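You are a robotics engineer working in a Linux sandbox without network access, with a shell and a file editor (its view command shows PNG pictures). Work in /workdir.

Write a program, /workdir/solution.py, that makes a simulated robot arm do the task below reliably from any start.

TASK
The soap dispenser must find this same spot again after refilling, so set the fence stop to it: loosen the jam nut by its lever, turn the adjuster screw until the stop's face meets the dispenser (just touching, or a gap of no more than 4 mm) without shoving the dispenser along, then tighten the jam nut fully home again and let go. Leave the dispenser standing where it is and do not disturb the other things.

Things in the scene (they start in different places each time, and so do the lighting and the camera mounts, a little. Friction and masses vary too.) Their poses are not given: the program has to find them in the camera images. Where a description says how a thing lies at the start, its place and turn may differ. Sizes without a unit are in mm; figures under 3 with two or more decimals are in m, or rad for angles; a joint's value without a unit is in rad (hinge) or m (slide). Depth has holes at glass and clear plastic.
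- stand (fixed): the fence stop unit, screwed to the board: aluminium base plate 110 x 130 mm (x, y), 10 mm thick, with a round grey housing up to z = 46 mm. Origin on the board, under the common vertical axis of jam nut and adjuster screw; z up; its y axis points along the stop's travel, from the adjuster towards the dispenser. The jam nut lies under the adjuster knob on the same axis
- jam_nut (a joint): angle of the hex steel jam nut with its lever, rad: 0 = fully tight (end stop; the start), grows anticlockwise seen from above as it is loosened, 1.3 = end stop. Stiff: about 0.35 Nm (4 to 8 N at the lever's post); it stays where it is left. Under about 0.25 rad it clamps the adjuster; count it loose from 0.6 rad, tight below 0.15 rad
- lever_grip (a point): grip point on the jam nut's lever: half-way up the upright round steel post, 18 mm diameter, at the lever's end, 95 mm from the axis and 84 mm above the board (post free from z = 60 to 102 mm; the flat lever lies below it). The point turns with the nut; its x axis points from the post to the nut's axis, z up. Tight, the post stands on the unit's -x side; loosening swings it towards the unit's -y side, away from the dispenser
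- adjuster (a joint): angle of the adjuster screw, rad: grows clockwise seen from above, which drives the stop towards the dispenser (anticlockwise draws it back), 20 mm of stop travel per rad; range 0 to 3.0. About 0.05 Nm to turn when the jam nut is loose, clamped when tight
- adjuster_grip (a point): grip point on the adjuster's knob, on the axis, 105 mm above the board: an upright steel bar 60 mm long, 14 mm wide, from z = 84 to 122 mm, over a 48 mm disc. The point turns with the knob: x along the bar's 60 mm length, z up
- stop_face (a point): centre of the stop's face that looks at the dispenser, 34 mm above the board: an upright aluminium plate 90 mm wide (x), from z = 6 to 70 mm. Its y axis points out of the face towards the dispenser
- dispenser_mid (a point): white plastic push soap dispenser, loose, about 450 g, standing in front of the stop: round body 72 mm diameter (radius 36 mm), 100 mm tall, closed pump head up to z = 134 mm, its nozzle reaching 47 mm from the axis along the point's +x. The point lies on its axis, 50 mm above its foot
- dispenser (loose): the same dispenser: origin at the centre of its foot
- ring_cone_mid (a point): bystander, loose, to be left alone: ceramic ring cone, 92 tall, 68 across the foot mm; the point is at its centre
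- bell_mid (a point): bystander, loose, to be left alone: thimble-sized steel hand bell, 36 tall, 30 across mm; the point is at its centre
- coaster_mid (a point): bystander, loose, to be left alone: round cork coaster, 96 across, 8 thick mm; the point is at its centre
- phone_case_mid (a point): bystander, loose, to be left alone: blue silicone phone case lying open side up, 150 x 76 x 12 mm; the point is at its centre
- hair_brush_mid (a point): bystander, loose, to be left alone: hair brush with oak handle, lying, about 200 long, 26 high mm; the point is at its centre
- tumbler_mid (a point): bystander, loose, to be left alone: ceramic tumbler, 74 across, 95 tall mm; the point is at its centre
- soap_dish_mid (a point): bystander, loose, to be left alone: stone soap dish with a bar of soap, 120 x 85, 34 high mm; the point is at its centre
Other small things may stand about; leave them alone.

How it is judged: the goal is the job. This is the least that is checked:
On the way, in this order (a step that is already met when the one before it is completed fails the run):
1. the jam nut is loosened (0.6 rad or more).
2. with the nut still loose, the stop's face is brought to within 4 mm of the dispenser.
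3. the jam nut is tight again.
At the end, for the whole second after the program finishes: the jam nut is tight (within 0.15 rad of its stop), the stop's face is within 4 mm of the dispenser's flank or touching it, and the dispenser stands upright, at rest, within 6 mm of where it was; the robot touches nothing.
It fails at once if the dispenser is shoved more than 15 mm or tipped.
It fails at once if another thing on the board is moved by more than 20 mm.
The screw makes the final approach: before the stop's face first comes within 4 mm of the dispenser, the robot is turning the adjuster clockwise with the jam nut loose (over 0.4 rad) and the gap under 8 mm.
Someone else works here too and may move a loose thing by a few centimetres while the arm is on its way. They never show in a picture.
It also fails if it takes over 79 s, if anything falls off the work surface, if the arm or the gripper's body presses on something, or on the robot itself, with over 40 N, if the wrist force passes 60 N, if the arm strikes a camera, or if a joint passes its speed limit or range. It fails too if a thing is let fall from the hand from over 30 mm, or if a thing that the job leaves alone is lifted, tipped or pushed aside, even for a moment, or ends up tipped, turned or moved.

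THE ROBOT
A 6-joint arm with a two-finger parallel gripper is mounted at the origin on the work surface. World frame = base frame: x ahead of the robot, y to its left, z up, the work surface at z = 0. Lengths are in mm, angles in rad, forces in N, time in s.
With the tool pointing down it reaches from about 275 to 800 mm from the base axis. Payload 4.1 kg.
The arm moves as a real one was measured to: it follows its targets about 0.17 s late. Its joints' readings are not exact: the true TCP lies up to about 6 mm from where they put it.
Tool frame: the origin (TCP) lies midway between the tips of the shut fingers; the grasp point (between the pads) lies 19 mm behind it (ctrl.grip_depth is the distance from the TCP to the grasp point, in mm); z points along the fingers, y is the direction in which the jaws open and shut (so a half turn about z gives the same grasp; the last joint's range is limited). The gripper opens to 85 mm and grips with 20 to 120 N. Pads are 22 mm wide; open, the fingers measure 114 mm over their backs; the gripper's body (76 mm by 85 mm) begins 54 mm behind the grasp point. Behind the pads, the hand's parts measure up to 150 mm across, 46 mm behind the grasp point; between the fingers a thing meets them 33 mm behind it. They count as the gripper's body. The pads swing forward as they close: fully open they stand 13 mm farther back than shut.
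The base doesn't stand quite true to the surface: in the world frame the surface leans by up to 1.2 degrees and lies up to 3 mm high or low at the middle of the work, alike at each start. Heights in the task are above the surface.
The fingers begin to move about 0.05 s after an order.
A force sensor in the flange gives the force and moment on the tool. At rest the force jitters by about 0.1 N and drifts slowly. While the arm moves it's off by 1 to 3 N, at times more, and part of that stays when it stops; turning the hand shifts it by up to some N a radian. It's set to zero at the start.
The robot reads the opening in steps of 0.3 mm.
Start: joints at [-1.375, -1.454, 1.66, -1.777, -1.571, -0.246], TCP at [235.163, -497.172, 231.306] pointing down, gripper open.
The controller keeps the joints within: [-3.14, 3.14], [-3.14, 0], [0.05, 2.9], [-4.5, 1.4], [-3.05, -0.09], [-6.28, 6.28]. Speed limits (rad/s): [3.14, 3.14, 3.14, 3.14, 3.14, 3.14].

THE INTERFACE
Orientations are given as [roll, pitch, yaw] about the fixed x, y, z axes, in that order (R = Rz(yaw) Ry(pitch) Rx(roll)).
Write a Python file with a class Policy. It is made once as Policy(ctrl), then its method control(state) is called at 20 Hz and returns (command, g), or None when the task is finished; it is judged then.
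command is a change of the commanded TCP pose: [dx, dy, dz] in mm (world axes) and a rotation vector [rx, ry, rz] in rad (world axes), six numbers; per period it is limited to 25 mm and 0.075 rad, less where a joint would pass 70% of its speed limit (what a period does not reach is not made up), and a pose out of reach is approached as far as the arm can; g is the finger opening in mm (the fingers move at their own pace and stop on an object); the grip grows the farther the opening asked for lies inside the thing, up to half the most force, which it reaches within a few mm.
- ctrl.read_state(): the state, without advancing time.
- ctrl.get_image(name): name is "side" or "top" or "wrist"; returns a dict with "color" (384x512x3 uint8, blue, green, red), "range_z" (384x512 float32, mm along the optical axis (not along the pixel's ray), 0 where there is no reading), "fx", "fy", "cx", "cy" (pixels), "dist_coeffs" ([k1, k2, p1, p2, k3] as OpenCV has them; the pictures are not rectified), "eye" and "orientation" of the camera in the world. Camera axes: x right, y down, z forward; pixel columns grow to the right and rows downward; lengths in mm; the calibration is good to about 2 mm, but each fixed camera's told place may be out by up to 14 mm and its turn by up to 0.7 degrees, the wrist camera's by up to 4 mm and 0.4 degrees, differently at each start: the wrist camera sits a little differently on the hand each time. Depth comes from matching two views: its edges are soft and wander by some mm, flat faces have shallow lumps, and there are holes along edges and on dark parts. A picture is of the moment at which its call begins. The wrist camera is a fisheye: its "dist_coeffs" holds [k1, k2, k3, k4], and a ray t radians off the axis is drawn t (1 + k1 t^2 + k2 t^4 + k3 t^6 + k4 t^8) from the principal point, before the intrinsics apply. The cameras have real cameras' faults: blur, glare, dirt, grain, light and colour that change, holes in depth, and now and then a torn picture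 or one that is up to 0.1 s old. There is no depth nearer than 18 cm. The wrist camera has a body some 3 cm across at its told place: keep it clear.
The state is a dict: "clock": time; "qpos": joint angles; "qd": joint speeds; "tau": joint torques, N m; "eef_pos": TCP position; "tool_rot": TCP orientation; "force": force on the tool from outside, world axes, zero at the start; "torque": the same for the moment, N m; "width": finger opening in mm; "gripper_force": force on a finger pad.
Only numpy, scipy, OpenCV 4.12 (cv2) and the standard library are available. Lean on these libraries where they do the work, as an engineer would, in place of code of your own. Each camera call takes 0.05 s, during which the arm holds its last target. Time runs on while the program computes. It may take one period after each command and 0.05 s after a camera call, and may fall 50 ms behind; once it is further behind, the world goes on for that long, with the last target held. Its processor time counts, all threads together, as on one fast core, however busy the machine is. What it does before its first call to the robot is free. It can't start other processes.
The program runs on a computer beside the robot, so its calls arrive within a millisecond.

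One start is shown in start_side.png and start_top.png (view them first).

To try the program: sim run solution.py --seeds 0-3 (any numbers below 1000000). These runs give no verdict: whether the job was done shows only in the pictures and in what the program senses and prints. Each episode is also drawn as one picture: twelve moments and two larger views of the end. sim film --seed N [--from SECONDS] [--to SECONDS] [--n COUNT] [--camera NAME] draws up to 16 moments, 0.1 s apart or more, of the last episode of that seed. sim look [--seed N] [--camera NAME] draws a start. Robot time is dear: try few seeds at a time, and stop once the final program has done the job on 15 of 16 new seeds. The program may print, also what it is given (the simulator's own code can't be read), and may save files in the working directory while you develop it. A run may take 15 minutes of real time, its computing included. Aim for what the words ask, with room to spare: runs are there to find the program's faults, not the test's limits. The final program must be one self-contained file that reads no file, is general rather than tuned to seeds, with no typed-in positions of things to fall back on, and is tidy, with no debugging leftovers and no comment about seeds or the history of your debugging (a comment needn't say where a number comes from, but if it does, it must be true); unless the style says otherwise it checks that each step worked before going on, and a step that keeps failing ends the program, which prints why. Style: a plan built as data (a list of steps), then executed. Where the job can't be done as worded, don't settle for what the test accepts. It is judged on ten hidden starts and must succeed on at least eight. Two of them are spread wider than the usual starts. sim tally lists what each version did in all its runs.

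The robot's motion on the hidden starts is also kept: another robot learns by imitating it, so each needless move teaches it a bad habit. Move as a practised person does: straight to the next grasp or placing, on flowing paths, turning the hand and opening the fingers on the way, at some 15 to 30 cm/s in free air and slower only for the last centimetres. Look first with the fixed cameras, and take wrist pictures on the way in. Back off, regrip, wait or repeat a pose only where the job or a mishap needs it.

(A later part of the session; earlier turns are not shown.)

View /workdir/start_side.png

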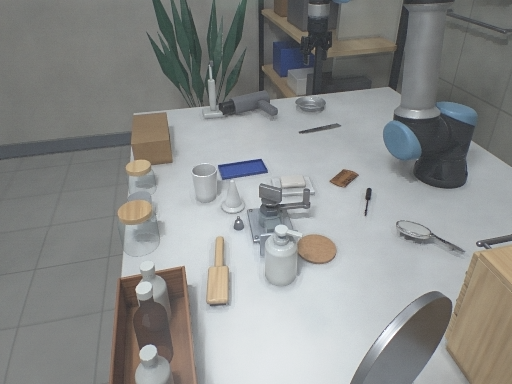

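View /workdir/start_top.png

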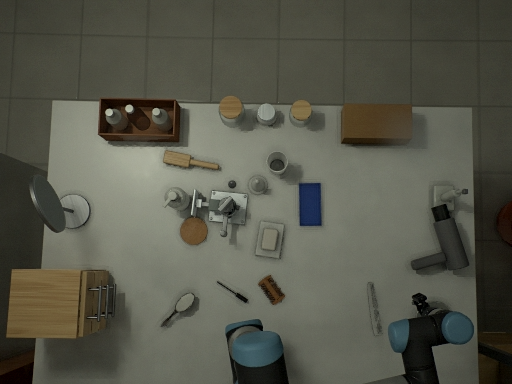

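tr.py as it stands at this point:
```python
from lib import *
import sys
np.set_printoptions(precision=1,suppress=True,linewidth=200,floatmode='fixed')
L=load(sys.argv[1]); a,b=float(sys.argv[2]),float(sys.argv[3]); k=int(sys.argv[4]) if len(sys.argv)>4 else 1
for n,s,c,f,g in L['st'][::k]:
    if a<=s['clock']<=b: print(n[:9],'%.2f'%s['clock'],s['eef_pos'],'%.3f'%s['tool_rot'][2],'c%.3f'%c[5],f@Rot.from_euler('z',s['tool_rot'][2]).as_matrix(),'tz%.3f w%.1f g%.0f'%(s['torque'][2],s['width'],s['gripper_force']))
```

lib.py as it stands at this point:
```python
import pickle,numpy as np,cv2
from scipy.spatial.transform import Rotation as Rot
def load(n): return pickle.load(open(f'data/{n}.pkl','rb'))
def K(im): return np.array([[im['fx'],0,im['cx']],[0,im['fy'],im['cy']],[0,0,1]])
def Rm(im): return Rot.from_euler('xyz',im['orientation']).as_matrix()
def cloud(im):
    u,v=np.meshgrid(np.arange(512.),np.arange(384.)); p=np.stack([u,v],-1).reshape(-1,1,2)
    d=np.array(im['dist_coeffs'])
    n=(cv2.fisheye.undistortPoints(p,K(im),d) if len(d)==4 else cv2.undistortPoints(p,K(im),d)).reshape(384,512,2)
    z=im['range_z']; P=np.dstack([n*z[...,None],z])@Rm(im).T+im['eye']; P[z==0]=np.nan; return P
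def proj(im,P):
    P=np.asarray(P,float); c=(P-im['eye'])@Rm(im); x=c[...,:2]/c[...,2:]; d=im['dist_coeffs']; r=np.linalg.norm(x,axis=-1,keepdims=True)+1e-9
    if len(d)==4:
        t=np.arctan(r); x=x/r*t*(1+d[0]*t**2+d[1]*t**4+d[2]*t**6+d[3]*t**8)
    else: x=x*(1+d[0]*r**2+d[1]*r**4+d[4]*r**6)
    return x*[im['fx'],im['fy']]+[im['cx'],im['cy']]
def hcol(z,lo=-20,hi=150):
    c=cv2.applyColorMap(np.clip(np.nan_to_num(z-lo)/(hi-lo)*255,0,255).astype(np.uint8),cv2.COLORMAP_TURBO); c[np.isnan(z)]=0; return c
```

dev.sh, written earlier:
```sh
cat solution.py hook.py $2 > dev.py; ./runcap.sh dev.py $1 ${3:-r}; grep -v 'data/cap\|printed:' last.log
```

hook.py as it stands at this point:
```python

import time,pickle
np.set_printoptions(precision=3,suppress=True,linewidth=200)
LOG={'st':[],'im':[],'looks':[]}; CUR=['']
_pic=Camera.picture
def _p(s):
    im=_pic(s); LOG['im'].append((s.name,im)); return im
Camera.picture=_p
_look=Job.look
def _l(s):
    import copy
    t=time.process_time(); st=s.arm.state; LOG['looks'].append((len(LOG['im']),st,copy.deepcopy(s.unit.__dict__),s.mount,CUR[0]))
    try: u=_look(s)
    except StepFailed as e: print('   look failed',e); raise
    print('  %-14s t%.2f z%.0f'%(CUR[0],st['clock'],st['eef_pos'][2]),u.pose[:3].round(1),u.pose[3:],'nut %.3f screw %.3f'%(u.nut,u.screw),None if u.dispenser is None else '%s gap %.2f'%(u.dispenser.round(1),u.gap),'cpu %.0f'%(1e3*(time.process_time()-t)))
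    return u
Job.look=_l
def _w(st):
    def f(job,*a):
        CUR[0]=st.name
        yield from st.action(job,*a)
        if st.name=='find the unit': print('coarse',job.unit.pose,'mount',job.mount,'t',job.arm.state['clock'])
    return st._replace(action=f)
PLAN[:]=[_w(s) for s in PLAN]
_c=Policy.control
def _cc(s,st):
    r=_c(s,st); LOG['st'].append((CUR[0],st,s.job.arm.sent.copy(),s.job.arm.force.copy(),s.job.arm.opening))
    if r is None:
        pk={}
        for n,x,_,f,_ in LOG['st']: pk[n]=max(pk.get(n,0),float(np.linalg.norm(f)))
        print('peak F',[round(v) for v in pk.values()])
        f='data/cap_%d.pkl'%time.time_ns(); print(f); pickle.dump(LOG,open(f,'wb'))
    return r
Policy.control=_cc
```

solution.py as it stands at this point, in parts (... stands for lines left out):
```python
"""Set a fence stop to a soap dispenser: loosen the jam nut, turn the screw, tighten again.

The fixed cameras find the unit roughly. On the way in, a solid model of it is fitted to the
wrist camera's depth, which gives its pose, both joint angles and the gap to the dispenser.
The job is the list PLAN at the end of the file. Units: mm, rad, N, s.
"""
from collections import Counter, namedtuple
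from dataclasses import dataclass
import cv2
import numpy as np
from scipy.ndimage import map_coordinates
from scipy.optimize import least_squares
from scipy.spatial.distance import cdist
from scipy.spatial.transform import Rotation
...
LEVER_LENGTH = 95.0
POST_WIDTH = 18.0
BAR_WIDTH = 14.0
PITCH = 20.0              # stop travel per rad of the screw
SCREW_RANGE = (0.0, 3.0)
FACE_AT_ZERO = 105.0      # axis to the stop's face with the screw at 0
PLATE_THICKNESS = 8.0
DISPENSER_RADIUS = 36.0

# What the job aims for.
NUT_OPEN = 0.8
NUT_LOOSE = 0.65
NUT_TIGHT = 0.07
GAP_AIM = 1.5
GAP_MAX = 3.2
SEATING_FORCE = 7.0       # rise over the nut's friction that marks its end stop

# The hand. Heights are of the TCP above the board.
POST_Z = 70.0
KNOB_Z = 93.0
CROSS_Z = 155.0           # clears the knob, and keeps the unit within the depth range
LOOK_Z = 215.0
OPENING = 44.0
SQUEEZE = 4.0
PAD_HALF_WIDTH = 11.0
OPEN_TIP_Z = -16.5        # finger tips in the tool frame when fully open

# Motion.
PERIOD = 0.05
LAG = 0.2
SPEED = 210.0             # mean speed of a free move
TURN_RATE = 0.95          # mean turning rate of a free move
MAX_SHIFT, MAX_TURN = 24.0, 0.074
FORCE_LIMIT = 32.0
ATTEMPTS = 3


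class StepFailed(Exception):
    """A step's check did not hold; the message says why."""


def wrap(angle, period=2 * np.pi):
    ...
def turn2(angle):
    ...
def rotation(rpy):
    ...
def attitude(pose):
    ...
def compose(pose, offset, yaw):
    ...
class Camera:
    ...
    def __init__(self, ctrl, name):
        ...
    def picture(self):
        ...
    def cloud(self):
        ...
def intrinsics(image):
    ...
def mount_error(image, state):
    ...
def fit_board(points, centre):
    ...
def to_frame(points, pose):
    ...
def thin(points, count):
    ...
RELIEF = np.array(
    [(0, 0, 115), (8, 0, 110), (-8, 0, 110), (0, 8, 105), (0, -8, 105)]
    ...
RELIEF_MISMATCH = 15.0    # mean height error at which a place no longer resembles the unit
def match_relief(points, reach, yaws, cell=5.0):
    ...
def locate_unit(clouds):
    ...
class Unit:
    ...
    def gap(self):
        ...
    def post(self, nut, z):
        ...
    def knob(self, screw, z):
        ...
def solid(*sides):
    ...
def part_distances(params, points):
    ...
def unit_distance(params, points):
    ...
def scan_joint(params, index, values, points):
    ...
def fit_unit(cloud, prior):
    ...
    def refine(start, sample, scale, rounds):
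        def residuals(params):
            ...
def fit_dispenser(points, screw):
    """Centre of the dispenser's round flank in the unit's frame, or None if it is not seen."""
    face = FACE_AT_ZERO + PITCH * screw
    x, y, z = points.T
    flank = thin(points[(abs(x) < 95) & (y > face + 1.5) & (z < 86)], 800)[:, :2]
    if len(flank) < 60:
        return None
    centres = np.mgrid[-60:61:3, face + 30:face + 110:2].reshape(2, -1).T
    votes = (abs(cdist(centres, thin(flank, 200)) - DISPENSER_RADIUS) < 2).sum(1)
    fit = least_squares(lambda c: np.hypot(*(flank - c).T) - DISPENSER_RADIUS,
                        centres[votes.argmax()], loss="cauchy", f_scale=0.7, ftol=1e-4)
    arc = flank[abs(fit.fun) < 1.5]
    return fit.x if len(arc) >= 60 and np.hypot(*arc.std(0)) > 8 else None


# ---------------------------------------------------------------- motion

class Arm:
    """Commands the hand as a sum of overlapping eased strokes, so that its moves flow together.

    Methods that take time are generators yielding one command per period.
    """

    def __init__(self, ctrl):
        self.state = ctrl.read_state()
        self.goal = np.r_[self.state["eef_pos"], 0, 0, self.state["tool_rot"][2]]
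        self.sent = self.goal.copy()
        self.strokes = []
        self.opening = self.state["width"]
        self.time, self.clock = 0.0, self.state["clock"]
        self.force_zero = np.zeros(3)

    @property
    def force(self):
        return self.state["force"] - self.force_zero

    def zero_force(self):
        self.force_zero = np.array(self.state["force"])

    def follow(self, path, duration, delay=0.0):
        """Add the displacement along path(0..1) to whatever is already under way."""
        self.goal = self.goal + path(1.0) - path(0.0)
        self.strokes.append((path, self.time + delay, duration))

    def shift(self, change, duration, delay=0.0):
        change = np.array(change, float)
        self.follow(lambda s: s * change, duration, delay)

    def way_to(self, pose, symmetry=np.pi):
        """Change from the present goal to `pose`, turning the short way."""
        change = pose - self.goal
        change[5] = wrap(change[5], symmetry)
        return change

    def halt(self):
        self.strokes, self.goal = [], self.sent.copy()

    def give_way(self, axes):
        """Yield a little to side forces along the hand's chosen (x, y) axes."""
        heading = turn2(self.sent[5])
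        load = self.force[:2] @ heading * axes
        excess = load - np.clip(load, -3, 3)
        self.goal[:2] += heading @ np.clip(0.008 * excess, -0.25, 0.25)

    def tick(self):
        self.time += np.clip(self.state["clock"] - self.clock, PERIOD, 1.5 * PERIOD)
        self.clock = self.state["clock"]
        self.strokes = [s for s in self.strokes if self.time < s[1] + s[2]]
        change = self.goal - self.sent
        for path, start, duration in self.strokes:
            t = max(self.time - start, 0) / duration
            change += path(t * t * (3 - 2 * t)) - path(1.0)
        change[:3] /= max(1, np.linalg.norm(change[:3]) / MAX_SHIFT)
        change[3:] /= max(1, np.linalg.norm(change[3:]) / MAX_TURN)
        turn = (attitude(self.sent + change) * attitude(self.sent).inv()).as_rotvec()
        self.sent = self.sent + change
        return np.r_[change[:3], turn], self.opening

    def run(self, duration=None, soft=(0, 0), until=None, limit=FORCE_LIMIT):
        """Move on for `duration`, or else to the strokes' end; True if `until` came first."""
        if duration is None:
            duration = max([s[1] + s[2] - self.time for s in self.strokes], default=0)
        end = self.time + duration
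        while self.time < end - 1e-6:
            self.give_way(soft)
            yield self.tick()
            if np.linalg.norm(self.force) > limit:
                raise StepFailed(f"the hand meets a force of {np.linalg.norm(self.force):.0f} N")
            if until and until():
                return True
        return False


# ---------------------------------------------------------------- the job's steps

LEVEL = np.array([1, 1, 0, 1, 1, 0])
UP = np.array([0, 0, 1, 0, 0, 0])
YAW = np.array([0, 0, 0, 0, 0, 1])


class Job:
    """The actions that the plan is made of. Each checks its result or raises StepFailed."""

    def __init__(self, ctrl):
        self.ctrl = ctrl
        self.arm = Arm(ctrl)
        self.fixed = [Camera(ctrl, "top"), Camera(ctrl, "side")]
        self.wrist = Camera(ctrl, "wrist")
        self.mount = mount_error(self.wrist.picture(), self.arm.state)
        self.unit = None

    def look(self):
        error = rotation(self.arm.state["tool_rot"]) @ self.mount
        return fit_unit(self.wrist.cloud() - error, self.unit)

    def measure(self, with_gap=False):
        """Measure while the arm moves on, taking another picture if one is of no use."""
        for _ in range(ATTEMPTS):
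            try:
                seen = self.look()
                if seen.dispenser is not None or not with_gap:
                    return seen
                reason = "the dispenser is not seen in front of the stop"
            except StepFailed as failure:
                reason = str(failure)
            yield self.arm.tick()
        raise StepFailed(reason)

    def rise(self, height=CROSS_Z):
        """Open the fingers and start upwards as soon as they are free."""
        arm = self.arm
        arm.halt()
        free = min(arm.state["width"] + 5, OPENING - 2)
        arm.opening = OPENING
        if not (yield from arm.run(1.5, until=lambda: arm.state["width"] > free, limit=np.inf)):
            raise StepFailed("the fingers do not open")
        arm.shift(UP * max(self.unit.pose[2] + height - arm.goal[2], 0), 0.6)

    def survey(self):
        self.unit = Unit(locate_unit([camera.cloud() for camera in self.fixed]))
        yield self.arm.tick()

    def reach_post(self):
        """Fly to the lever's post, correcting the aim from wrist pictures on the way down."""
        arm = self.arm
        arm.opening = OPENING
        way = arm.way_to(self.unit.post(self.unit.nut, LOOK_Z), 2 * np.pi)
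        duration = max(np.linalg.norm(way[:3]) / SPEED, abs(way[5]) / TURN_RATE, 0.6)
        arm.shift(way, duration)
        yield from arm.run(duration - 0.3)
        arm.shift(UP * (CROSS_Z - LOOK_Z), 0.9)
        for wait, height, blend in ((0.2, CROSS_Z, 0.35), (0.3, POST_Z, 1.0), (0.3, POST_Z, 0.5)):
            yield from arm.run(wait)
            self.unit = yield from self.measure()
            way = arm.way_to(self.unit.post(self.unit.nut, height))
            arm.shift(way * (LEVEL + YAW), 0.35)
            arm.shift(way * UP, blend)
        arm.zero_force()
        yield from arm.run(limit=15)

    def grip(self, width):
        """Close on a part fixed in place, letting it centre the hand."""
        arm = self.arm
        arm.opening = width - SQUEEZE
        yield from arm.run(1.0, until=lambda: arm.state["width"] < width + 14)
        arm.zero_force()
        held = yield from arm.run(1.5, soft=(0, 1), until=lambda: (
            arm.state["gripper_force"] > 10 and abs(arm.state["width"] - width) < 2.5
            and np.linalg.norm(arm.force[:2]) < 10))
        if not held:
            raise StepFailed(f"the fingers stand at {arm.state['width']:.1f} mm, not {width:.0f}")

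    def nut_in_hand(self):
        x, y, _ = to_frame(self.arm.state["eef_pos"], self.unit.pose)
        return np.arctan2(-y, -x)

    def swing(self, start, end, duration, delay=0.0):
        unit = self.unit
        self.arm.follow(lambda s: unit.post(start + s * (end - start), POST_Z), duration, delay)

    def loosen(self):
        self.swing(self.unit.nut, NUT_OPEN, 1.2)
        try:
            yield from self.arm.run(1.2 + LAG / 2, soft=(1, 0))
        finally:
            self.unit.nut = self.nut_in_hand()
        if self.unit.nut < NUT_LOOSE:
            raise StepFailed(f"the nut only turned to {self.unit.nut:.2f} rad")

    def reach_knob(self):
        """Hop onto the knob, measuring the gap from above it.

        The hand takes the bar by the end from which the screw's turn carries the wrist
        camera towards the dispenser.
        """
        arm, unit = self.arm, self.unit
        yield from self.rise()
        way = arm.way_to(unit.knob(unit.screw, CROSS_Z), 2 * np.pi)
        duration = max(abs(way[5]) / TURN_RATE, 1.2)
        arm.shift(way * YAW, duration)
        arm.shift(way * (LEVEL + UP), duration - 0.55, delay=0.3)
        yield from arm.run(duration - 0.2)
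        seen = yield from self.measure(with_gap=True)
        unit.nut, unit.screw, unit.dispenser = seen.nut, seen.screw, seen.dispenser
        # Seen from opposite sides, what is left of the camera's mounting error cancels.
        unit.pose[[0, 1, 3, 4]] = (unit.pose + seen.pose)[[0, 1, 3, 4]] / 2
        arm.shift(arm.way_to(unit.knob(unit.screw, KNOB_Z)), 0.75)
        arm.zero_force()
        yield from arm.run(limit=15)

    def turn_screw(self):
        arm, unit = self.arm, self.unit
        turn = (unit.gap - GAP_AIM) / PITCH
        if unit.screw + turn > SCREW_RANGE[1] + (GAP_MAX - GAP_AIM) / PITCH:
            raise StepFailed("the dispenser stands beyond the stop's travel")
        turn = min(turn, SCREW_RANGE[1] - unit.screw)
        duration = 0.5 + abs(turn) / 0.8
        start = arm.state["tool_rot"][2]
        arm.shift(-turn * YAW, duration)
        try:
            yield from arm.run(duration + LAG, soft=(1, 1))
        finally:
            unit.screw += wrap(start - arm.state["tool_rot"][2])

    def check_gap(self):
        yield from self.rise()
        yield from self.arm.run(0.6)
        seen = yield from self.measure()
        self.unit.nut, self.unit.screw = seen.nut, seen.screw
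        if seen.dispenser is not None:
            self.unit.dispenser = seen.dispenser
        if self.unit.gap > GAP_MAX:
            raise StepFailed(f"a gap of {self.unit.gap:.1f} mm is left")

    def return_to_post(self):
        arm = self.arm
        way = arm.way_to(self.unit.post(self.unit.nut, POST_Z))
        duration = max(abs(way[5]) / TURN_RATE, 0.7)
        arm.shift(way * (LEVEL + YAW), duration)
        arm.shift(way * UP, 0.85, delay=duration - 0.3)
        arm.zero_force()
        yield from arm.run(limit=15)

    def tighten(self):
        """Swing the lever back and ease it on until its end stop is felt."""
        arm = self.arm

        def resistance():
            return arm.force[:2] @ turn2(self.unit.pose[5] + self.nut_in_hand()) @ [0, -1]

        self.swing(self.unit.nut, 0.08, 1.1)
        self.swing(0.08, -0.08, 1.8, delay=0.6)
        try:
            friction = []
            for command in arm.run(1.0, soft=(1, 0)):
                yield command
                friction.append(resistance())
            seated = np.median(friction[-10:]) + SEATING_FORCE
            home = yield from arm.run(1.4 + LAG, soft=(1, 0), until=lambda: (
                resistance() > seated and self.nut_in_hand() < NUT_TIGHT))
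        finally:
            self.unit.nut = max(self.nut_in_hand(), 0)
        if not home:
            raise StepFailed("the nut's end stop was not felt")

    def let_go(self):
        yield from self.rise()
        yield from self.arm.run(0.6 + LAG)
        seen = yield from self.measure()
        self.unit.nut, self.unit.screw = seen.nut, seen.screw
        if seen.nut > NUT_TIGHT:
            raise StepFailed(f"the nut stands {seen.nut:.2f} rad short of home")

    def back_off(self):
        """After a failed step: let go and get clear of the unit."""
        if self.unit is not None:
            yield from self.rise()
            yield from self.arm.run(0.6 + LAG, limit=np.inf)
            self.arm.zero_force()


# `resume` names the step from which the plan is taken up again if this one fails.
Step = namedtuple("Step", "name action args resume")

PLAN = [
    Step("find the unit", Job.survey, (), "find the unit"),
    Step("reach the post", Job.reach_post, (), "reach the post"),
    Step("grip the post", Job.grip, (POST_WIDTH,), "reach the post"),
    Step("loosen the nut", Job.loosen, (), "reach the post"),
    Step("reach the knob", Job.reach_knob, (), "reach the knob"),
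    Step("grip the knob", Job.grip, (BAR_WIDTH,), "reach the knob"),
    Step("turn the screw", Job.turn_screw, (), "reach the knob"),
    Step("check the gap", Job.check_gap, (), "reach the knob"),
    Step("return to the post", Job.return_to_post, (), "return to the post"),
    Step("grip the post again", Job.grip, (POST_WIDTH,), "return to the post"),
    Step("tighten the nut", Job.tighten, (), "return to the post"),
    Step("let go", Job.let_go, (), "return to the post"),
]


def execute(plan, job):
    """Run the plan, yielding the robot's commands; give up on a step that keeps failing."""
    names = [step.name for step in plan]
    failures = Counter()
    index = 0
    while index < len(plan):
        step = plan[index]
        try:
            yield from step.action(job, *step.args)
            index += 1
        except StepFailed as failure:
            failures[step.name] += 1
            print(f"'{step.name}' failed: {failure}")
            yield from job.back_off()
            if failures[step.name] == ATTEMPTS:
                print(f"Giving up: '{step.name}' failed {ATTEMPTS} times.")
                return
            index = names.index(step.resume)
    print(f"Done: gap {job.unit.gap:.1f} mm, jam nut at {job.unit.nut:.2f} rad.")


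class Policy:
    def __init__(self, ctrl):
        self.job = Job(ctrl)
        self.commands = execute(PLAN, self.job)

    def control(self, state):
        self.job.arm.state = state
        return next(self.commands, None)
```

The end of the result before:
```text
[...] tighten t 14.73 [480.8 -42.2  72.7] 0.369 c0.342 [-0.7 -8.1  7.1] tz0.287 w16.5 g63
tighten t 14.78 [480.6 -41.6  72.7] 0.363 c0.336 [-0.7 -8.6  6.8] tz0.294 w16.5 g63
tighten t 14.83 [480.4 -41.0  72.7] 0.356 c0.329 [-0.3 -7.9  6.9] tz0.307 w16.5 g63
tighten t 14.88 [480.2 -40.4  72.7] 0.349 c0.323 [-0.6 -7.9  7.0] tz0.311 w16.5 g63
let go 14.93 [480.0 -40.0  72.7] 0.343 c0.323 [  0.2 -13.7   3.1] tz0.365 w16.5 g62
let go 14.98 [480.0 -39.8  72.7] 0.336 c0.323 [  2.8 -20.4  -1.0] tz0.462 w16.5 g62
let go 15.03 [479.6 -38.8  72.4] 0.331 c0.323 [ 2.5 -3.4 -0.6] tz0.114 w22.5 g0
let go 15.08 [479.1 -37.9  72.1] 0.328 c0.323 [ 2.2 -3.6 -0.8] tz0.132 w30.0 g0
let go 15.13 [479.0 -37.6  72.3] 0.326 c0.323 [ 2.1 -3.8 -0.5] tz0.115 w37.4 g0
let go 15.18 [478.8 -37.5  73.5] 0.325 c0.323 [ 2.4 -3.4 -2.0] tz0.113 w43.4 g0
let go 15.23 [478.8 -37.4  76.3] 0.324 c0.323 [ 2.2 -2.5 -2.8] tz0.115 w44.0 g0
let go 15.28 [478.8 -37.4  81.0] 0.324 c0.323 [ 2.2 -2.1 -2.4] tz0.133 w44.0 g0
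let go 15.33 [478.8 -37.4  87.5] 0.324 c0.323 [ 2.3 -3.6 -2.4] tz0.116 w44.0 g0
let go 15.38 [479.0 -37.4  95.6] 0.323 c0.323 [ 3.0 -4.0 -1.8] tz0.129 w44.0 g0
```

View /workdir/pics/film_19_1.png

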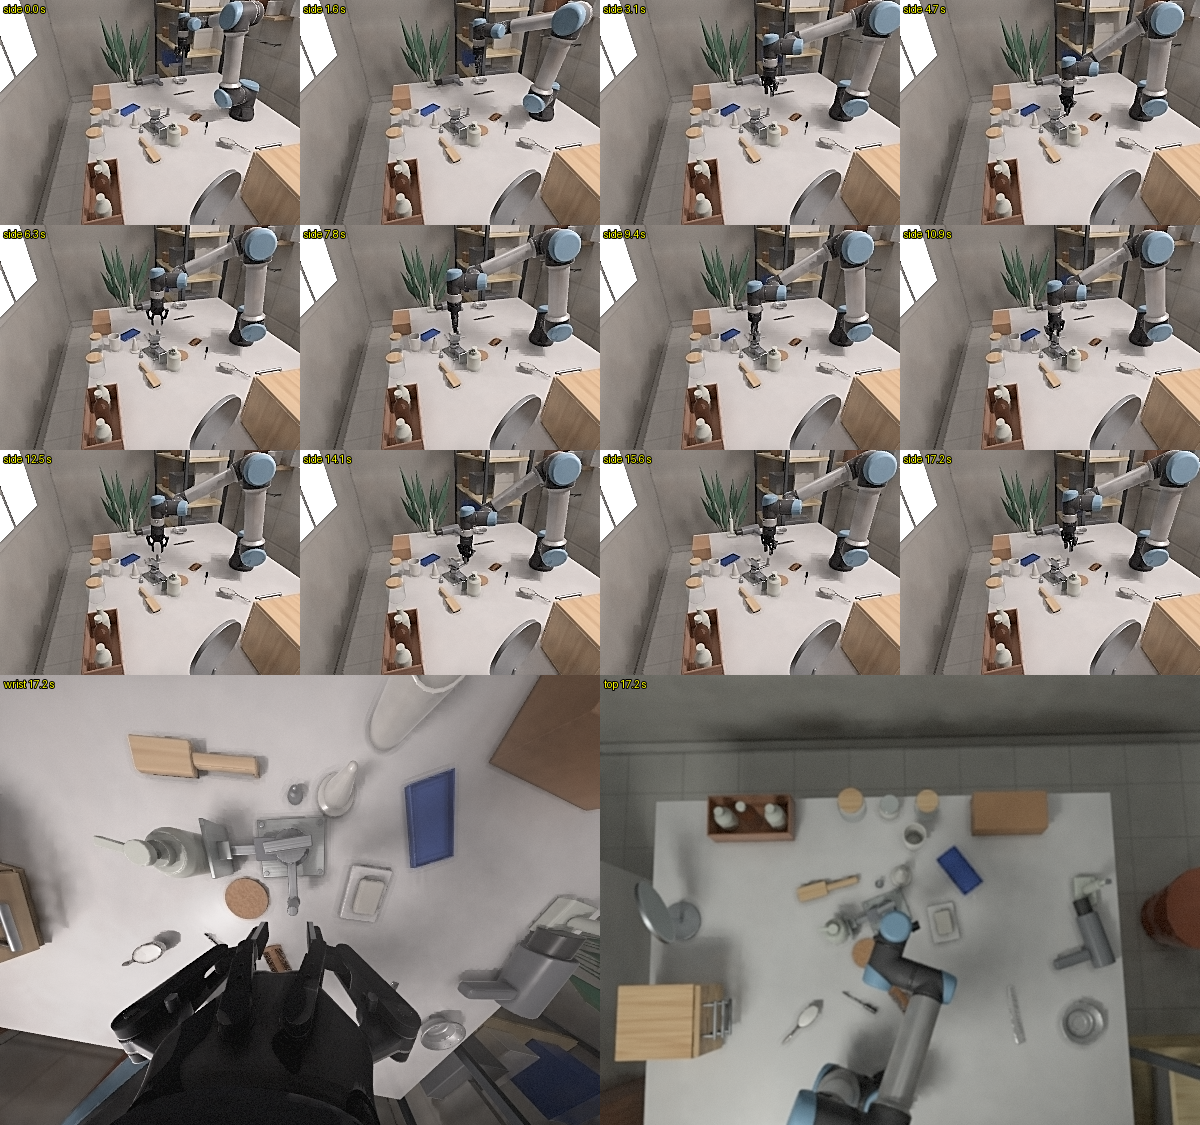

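```bash
cd /workdir; python3 - <<'E'
s=open('solution.py').read()
def rep(a,b):
    global s
    assert s.count(a)==1,a
    s=s.replace(a,b)
def between(a,b,new):
    global s
    i=s.index(a); j=s.index(b,i); s=s[:i]+new+s[j:]
rep("SQUEEZE = 4.0\n","SQUEEZE = 2.5\n")
rep("0.008 * excess","0.013 * excess")
rep("GAP_MAX = 3.2\n","GAP_GOOD = 3.2            # beyond this the screw is turned again\nGAP_MAX = 4.0\n")
rep("FORCE_LIMIT = 32.0\n","FORCE_LIMIT = 38.0\nBUMP_FORCE = 15.0         # limit while the open hand comes down\nJAM_TORQUE = 1.0          # N m on the knob\n")
rep('''    def zero_force(self):''','''    @property
    def remaining(self):
        return max([start + duration - self.time for _, start, duration in self.strokes], default=0)

    def zero_force(self):''')
rep('''        if duration is None:
            duration = max([s[1] + s[2] - self.time for s in self.strokes], default=0)
        end = self.time + duration
''','''        end = self.time + (self.remaining if duration is None else duration)
''')
between("    def rise(self","    def nut_in_hand",'''    def release(self):
        """Open the fingers and start upwards as soon as they are free."""
        arm = self.arm
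        arm.halt()
        free = min(arm.state["width"] + 5, OPENING - 2)
        arm.opening = OPENING
        if not (yield from arm.run(1.5, until=lambda: arm.state["width"] > free, limit=np.inf)):
            raise StepFailed("the fingers do not open")
        arm.shift(UP * max(self.unit.pose[2] + CROSS_Z - arm.goal[2], 0), RISE_TIME)

    def survey(self):
        self.unit = Unit(locate_unit([camera.cloud() for camera in self.fixed]))

    def reach_post(self):
        """Fly to the lever's post, correcting the aim from wrist pictures on the way down."""
        arm = self.arm
        arm.opening = OPENING
        way = arm.way_to(self.unit.post(self.unit.nut, LOOK_Z), 2 * np.pi)
        duration = max(travel_time(way), 0.6)
        arm.shift(way, duration)
        yield from arm.run(duration - 0.3)
        arm.shift(UP * (CROSS_Z - LOOK_Z), 0.9)
        board_z = -np.inf
        for wait, height, blend in ((0.2, CROSS_Z, 0.35), (0.3, POST_Z, 1.0), (0.3, POST_Z, 0.5)):
            yield from arm.run(wait)
            self.unit = yield from self.measure()
            # On the way down a late picture can only put the board too low.
            board_z = self.unit.pose[2] = max(board_z, self.unit.pose[2])
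            way = arm.way_to(self.unit.post(self.unit.nut, height))
            arm.shift(way * (LEVEL + YAW), 0.35)
            arm.shift(way * UP, blend)
        arm.zero_force()
        yield from arm.run(limit=BUMP_FORCE)

    def grip(self, width):
        """Close on a part that is fixed in place, gently at the end, letting it centre the hand."""
        arm = self.arm
        arm.opening = width + 2
        yield from arm.run(1.0, until=lambda: arm.state["width"] < width + 14)
        arm.zero_force()
        for arm.opening in np.linspace(width + 1, width - SQUEEZE, 4):
            yield from arm.run(PERIOD, soft=(1, 1))
        held = yield from arm.run(1.0, soft=(1, 1), until=lambda: (
            arm.state["gripper_force"] > 5 and abs(arm.state["width"] - width) < 3))
        if not held:
            raise StepFailed(f"no hold with the fingers at {arm.state['width']:.1f} mm")

''')
between("    def swing(self","    def tighten",'''    def swing(self, start, end, duration, delay=0.0):
        unit = self.unit
        self.arm.follow(lambda s: unit.post(start + s * (end - start), POST_Z), duration, delay)

    def loosen(self):
        self.swing(self.unit.nut, NUT_OPEN, 1.1)
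        try:
            yield from self.arm.run(self.arm.remaining + LAG / 2, soft=(1, 0))
        finally:
            self.unit.nut = self.nut_in_hand()
        self.expect_loose()

    def cross_to_knob(self):
        """Hop over the knob, facing so that the screw's turn takes the camera to the dispenser."""
        arm = self.arm
        yield from self.release()
        way = arm.way_to(self.unit.knob(self.unit.screw, CROSS_Z), 2 * np.pi)
        duration = max(travel_time(way), 1.3)
        arm.shift(way * YAW, duration)
        arm.shift(way * (LEVEL + UP), duration - 0.8, delay=0.3)
        yield from arm.run(duration - 0.25)

    def measure_gap(self):
        """Look again just before the screw is turned, since the dispenser may have been moved."""
        unit = self.unit
        seen = yield from self.measure(with_gap=True)
        if unit.dispenser is not None and np.linalg.norm(seen.dispenser - unit.dispenser) < 3:
            seen.dispenser = (seen.dispenser + unit.dispenser) / 2
        else:
            yield self.arm.tick()
            seen = yield from self.measure(with_gap=True)
        unit.nut, unit.screw, unit.dispenser = seen.nut, seen.screw, seen.dispenser
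        # Seen from opposite sides, what is left of the camera's mounting error cancels.
        unit.pose += LEVEL * (seen.pose - unit.pose) / 2

    def descend_on_knob(self):
        arm = self.arm
        arm.shift(arm.way_to(self.unit.knob(self.unit.screw, KNOB_Z)), 0.7)
        arm.zero_force()
        yield from arm.run(limit=BUMP_FORCE)

    def turn_screw(self):
        arm, unit = self.arm, self.unit
        room = SCREW_RANGE[1] - unit.screw
        if unit.gap - PITCH * room > GAP_GOOD:
            raise StepFailed("the dispenser stands beyond the stop's travel")
        turn = min((unit.gap - GAP_AIM) / PITCH, room)
        start_yaw, start_torque = arm.state["tool_rot"][2], arm.state["torque"][2]
        arm.shift(-turn * YAW, 0.5 + abs(turn) / TURN_RATE)
        try:
            jammed = yield from arm.run(arm.remaining + LAG, soft=(1, 1), until=lambda: (
                abs(arm.state["torque"][2] - start_torque) > JAM_TORQUE))
        finally:
            unit.screw += wrap(start_yaw - arm.state["tool_rot"][2])
        if jammed:
            raise StepFailed("the screw will not turn")

    def cross_to_post(self):
        arm = self.arm
        yield from self.release()
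        way = arm.way_to(self.unit.post(self.unit.nut, CROSS_Z), 2 * np.pi)
        arm.shift(way, max(travel_time(way), 0.8), delay=0.4)
        yield from arm.run(RISE_TIME + LAG / 2)

    def inspect(self):
        """Update the joint angles and, if it is in view, the dispenser's place."""
        seen = yield from self.measure()
        self.unit.nut, self.unit.screw = seen.nut, seen.screw
        if seen.dispenser is not None:
            self.unit.dispenser = seen.dispenser

    def check_gap(self, most):
        """Fails only if two pictures in a row show the gap too wide."""
        yield from self.inspect()
        if self.unit.gap > most:
            yield self.arm.tick()
            yield from self.inspect()
        if self.unit.gap > most:
            raise StepFailed(f"a gap of {self.unit.gap:.1f} mm is left")

    def descend_on_post(self):
        arm = self.arm
        way = arm.way_to(self.unit.post(self.unit.nut, POST_Z))
        arm.shift(way * (LEVEL + YAW), max(travel_time(way), 0.35))
        arm.shift(way * UP, 0.85, delay=arm.remaining - 0.35)
        arm.zero_force()
        yield from arm.run(limit=BUMP_FORCE)

''')
between("    def let_go","class Policy",'''    def let_go(self):
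        yield from self.release()
        yield from self.arm.run(RISE_TIME + LAG / 2, limit=np.inf)
        self.arm.zero_force()

    def expect_loose(self):
        if self.unit.nut < NUT_LOOSE:
            raise StepFailed(f"the nut is only at {self.unit.nut:.2f} rad")

    def expect_tight(self):
        if self.unit.nut > NUT_TIGHT:
            raise StepFailed(f"the nut stands {self.unit.nut:.2f} rad short of home")


# `resume` names the step from which the plan is taken up again if this one fails.
Step = namedtuple("Step", "name action args resume")

PLAN = [
    Step("find the unit", Job.survey, (), "find the unit"),
    Step("reach the post", Job.reach_post, (), "reach the post"),
    Step("grip the post", Job.grip, (POST_WIDTH,), "reach the post"),
    Step("loosen the nut", Job.loosen, (), "reach the post"),
    Step("cross to the knob", Job.cross_to_knob, (), "cross to the knob"),
    Step("measure the gap", Job.measure_gap, (), "cross to the knob"),
    Step("see the nut loose", Job.expect_loose, (), "reach the post"),
    Step("descend on the knob", Job.descend_on_knob, (), "cross to the knob"),
    Step("grip the knob", Job.grip, (BAR_WIDTH,), "cross to the knob"),
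    Step("turn the screw", Job.turn_screw, (), "cross to the knob"),
    Step("cross to the post", Job.cross_to_post, (), "cross to the post"),
    Step("check the gap", Job.check_gap, (GAP_GOOD,), "cross to the knob"),
    Step("descend on the post", Job.descend_on_post, (), "check the gap"),
    Step("grip the post again", Job.grip, (POST_WIDTH,), "check the gap"),
    Step("tighten the nut", Job.tighten, (), "check the gap"),
    Step("let go", Job.let_go, (), "let go"),
    Step("check the setting", Job.check_gap, (GAP_MAX,), "reach the post"),
    Step("see the nut tight", Job.expect_tight, (), "descend on the post"),
]


def execute(plan, job):
    """Run the plan, yielding the robot's commands; give up on a step that keeps failing."""
    names = [step.name for step in plan]
    failures = Counter()
    index = 0
    while index < len(plan):
        step = plan[index]
        try:
            yield from step.action(job, *step.args) or ()
            index += 1
            continue
        except StepFailed as failure:
            print(f"'{step.name}' failed: {failure}")
        failures[step.name] += 1
        index = names.index(step.resume)
        if job.unit is not None:
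            try:
                yield from job.let_go()
            except StepFailed as failure:
                print(f"Giving up: {failure}.")
                return
        if failures[step.name] == ATTEMPTS:
            print(f"Giving up: '{step.name}' failed {ATTEMPTS} times.")
            return
    print(f"Done: gap {job.unit.gap:.1f} mm, jam nut at {job.unit.nut:.2f} rad.")


''')
rep("MAX_SHIFT, MAX_TURN =","RISE_TIME = 0.6\nMAX_SHIFT, MAX_TURN =")
rep("class Arm:",'''def travel_time(way):
    return max(np.linalg.norm(way[:3]) / SPEED, abs(way[5]) / TURN_RATE)


class Arm:''')
rep('''        for arm.opening in np.linspace(width + 1, width - SQUEEZE, 4):
''','''        for opening in np.linspace(width + 1, width - SQUEEZE, 4):
            arm.opening = opening
''')
open('solution.py','w').write(s)
E
sed -i 's/yield from st.action(job,\*a)/yield from st.action(job,*a) or ()/; s/%-14s/%-17s/' hook.py
cat > over.py <<'E'
GAP_AIM=-3.0
_t=Arm.tick; N=[0]
_i=Policy.__init__
def _ii(s,c): _i(s,c); N.append(s.job)
Policy.__init__=_ii
def _tt(s):
    if CUR[0]=='turn the screw':
        if N[0]%10==0: N[1].wrist.picture()
        N[0]+=1
    return _t(s)
Arm.tick=_tt
E
sh dev.sh 0 over.py o; sh dev.sh 9 over.py o; python3 tr.py o_0 4.1 5.8 1
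python3 - <<'E'
from lib import *
L=load('o_0'); I=[im for n,im in L['im'][6:]][:8]
I+= [I[-1]]*(8-len(I))
cv2.imwrite('a.png',np.vstack([np.hstack([f(im) for im in I[k:k+4]]) for k in(0,4) for f in(lambda im:im['color'],lambda im:hcol(cloud(im)[...,2]))]))
E
```

View /workdir/a.png

```text
seed 0: ran (17.32 s, 0.07 s of it while the program computed)
  peaks (forces smoothed over 0.04 s; joint_speed as a share of its limit): {'wrist_N': 20.97, 'joint_speed': 0.41}
    coarse [522.5   -45.      0.      0.      0.     -0.392] mount [-3.191  1.779  0.   ] t 0.05
      reach the post    t2.62 z214 [523.2 -39.5   4.7] [ 0.008 -0.015 -0.382] nut 0.000 screw 0.416 [  8.9 176.7] gap 27.35 cpu 41
      reach the post    t2.97 z195 [522.8 -40.1   4.6] [ 0.008 -0.015 -0.388] nut -0.002 screw 0.440 [  8.  177.4] gap 27.64 cpu 29
      reach the post    t3.32 z160 [523.  -40.1   4.4] [ 0.008 -0.015 -0.389] nut -0.005 screw 0.434 [  7.3 177.3] gap 27.60 cpu 29
      measure the gap   t7.52 z160 [521.1 -41.    4.6] [-0.002 -0.011 -0.385] nut 0.784 screw 0.436 [  7.8 177.3] gap 27.55 cpu 29
      check the gap     t11.97 z155 [522.1 -40.3   4.4] [ 0.006 -0.009 -0.38 ] nut 0.776 screw 1.972 [  8.  180.6] gap 0.19 cpu 33
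      check the setting t15.97 z154 [522.6 -40.7   4.5] [ 0.008 -0.015 -0.397] nut -0.001 screw 1.986 [  5.8 181.5] gap 0.77 cpu 37
    Done: gap 0.8 mm, jam nut at -0.00 rad.
    peak F [7, 18, 21, 15, 2, 5, 7, 12, 4, 11, 17, 19, 0]
seed 0 drawn, picture: /workdir/pics/film_20_0.png
1 run
seed 9: ran (17.67 s, 0.07 s of it while the program computed)
  peaks (forces smoothed over 0.04 s; joint_speed as a share of its limit): {'wrist_N': 21.29, 'joint_speed': 0.39}
    coarse [517.5   -82.5     0.      0.      0.      0.208] mount [-0.789  2.011  0.   ] t 0.05
      reach the post    t2.22 z214 [508.1 -85.    3.3] [ 0.    -0.018  0.225] nut -0.006 screw 0.120 [  5.5 176.9] gap 33.55 cpu 36
      reach the post    t2.57 z194 [507.7 -85.5   3.3] [ 0.    -0.019  0.217] nut 0.002 screw 0.120 [  4.6 177.1] gap 33.68 cpu 29
      reach the post    t2.92 z158 [507.7 -85.5   3.2] [ 0.001 -0.018  0.226] nut -0.010 screw 0.133 [  5.8 177.8] gap 34.11 cpu 31
      measure the gap   t7.42 z158 [505.5 -85.1   3.1] [ 0.003 -0.01   0.223] nut 0.797 screw 0.134 [  5.8 177.8] gap 34.09 cpu 33
      check the gap     t12.27 z154 [507.4 -83.9   3.1] [ 0.005 -0.016  0.227] nut 0.796 screw 1.985 [  5.9 181.2] gap 0.53 cpu 34
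      check the setting t16.32 z152 [507.6 -84.    3.3] [ 0.001 -0.018  0.223] nut 0.009 screw 1.932 [  5.1 180.6] gap 0.95 cpu 37
    Done: gap 0.9 mm, jam nut at 0.01 rad.
    peak F [5, 9, 14, 9, 2, 6, 9, 7, 2, 8, 9, 25, 0]
seed 9 drawn, picture: /workdir/pics/film_21_9.png
1 run
grip the  4.12 [434.2  -4.3  76.1] -0.393 c-0.393 [ 0.3  0.5 -0.5] tz0.038 w38.1 g0
grip the  4.17 [434.1  -4.3  75.1] -0.393 c-0.393 [0.0 0.0 0.0] tz0.039 w30.6 g0
grip the  4.22 [434.1  -4.3  74.4] -0.393 c-0.393 [0.7 0.6 0.4] tz0.041 w23.1 g0
grip the  4.27 [434.1  -4.5  74.1] -0.394 c-0.393 [-1.4 -5.3  5.2] tz0.020 w19.3 g3
grip the  4.32 [434.0  -4.9  74.0] -0.394 c-0.393 [-4.1 -8.7  8.1] tz0.008 w18.1 g5
grip the  4.37 [434.0  -5.0  74.0] -0.394 c-0.393 [-7.8 -9.4 13.3] tz0.000 w17.2 g28
loosen th 4.42 [434.0  -5.1  74.1] -0.394 c-0.389 [-9.5 -9.3 16.1] tz0.001 w16.5 g55
loosen th 4.47 [433.9  -5.1  74.1] -0.394 c-0.375 [-8.9 -9.2 15.2] tz-0.005 w16.5 g55
loosen th 4.52 [433.9  -5.1  74.1] -0.393 c-0.353 [-8.0 -7.6 14.7] tz-0.038 w16.5 g55
loosen th 4.57 [433.9  -5.3  74.1] -0.389 c-0.323 [-6.1 -2.1 13.1] tz-0.118 w16.5 g55
loosen th 4.62 [433.6  -5.7  74.1] -0.380 c-0.288 [-5.6 -0.2 12.0] tz-0.215 w16.5 g55
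loosen th 4.67 [433.1  -7.0  74.1] -0.365 c-0.246 [-4.9 -0.3 11.3] tz-0.202 w16.5 g55
loosen th 4.72 [432.4  -8.9  74.1] -0.343 c-0.201 [-5.0 -0.0 12.9] tz-0.226 w16.5 g55
loosen th 4.77 [431.6 -11.4  74.0] -0.315 c-0.152 [-6.3 -0.9 13.0] tz-0.227 w16.5 g55
loosen th 4.82 [430.6 -14.5  74.0] -0.281 c-0.100 [-6.6 -0.2 13.7] tz-0.219 w16.5 g55
loosen th 4.87 [429.7 -18.0  74.0] -0.242 c-0.046 [-8.4 -0.8 15.3] tz-0.206 w16.5 g55
loosen th 4.92 [428.8 -22.1  73.9] -0.199 c0.009 [-8.9  0.3 16.6] tz-0.195 w16.5 g55
loosen th 4.97 [428.0 -26.5  73.9] -0.152 c0.064 [-10.9  -0.4  17.8] tz-0.176 w16.5 g55
loosen th 5.02 [427.3 -31.2  73.8] -0.102 c0.118 [-11.4  -0.4  17.6] tz-0.156 w16.5 g55
loosen th 5.07 [426.9 -36.1  73.8] -0.050 c0.170 [-12.0  -0.9  16.9] tz-0.148 w16.5 g56
loosen th 5.12 [426.8 -41.2  73.8] 0.003 c0.219 [-12.7  -0.6  17.0] tz-0.136 w16.5 g56
loosen th 5.17 [426.9 -46.2  73.8] 0.056 c0.264 [-12.1  -2.4  16.4] tz-0.135 w16.5 g56
loosen th 5.22 [427.3 -51.2  73.8] 0.108 c0.306 [-9.1 -1.7 15.9] tz-0.126 w16.5 g55
loosen th 5.27 [427.9 -56.0  73.7] 0.158 c0.341 [-7.8 -2.1 14.0] tz-0.107 w16.5 g55
loosen th 5.32 [428.6 -60.5  73.7] 0.206 c0.371 [-6.1 -1.4  9.8] tz-0.128 w16.5 g55
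loosen th 5.37 [429.5 -64.6  73.7] 0.251 c0.393 [-4.8 -1.4 10.8] tz-0.138 w16.5 g55
loosen th 5.42 [430.5 -68.2  73.7] 0.291 c0.407 [-3.8 -1.5  8.2] tz-0.133 w16.5 g55
loosen th 5.47 [431.5 -71.4  73.7] 0.326 c0.411 [-2.3 -1.4  8.4] tz-0.132 w16.5 g55
loosen th 5.52 [432.3 -73.9  73.7] 0.354 c0.411 [-1.5 -2.9  8.2] tz-0.149 w16.5 g55
loosen th 5.57 [433.0 -75.9  73.8] 0.376 c0.411 [-0.7 -2.5  8.4] tz-0.139 w16.5 g55
cross to  5.62 [433.5 -77.1  73.8] 0.390 c0.411 [-0.1 -1.7  8.2] tz-0.151 w16.5 g55
cross to  5.67 [433.8 -77.9  73.8] 0.399 c0.411 [ 1.4 -2.6  8.1] tz-0.169 w16.5 g55
cross to  5.72 [433.5 -78.3  73.4] 0.404 c0.415 [-5.1 -3.7 -0.6] tz0.095 w22.5 g0
cross to  5.77 [433.3 -78.5  73.1] 0.407 c0.425 [-5.0 -3.3 -0.1] tz0.099 w30.0 g0
```

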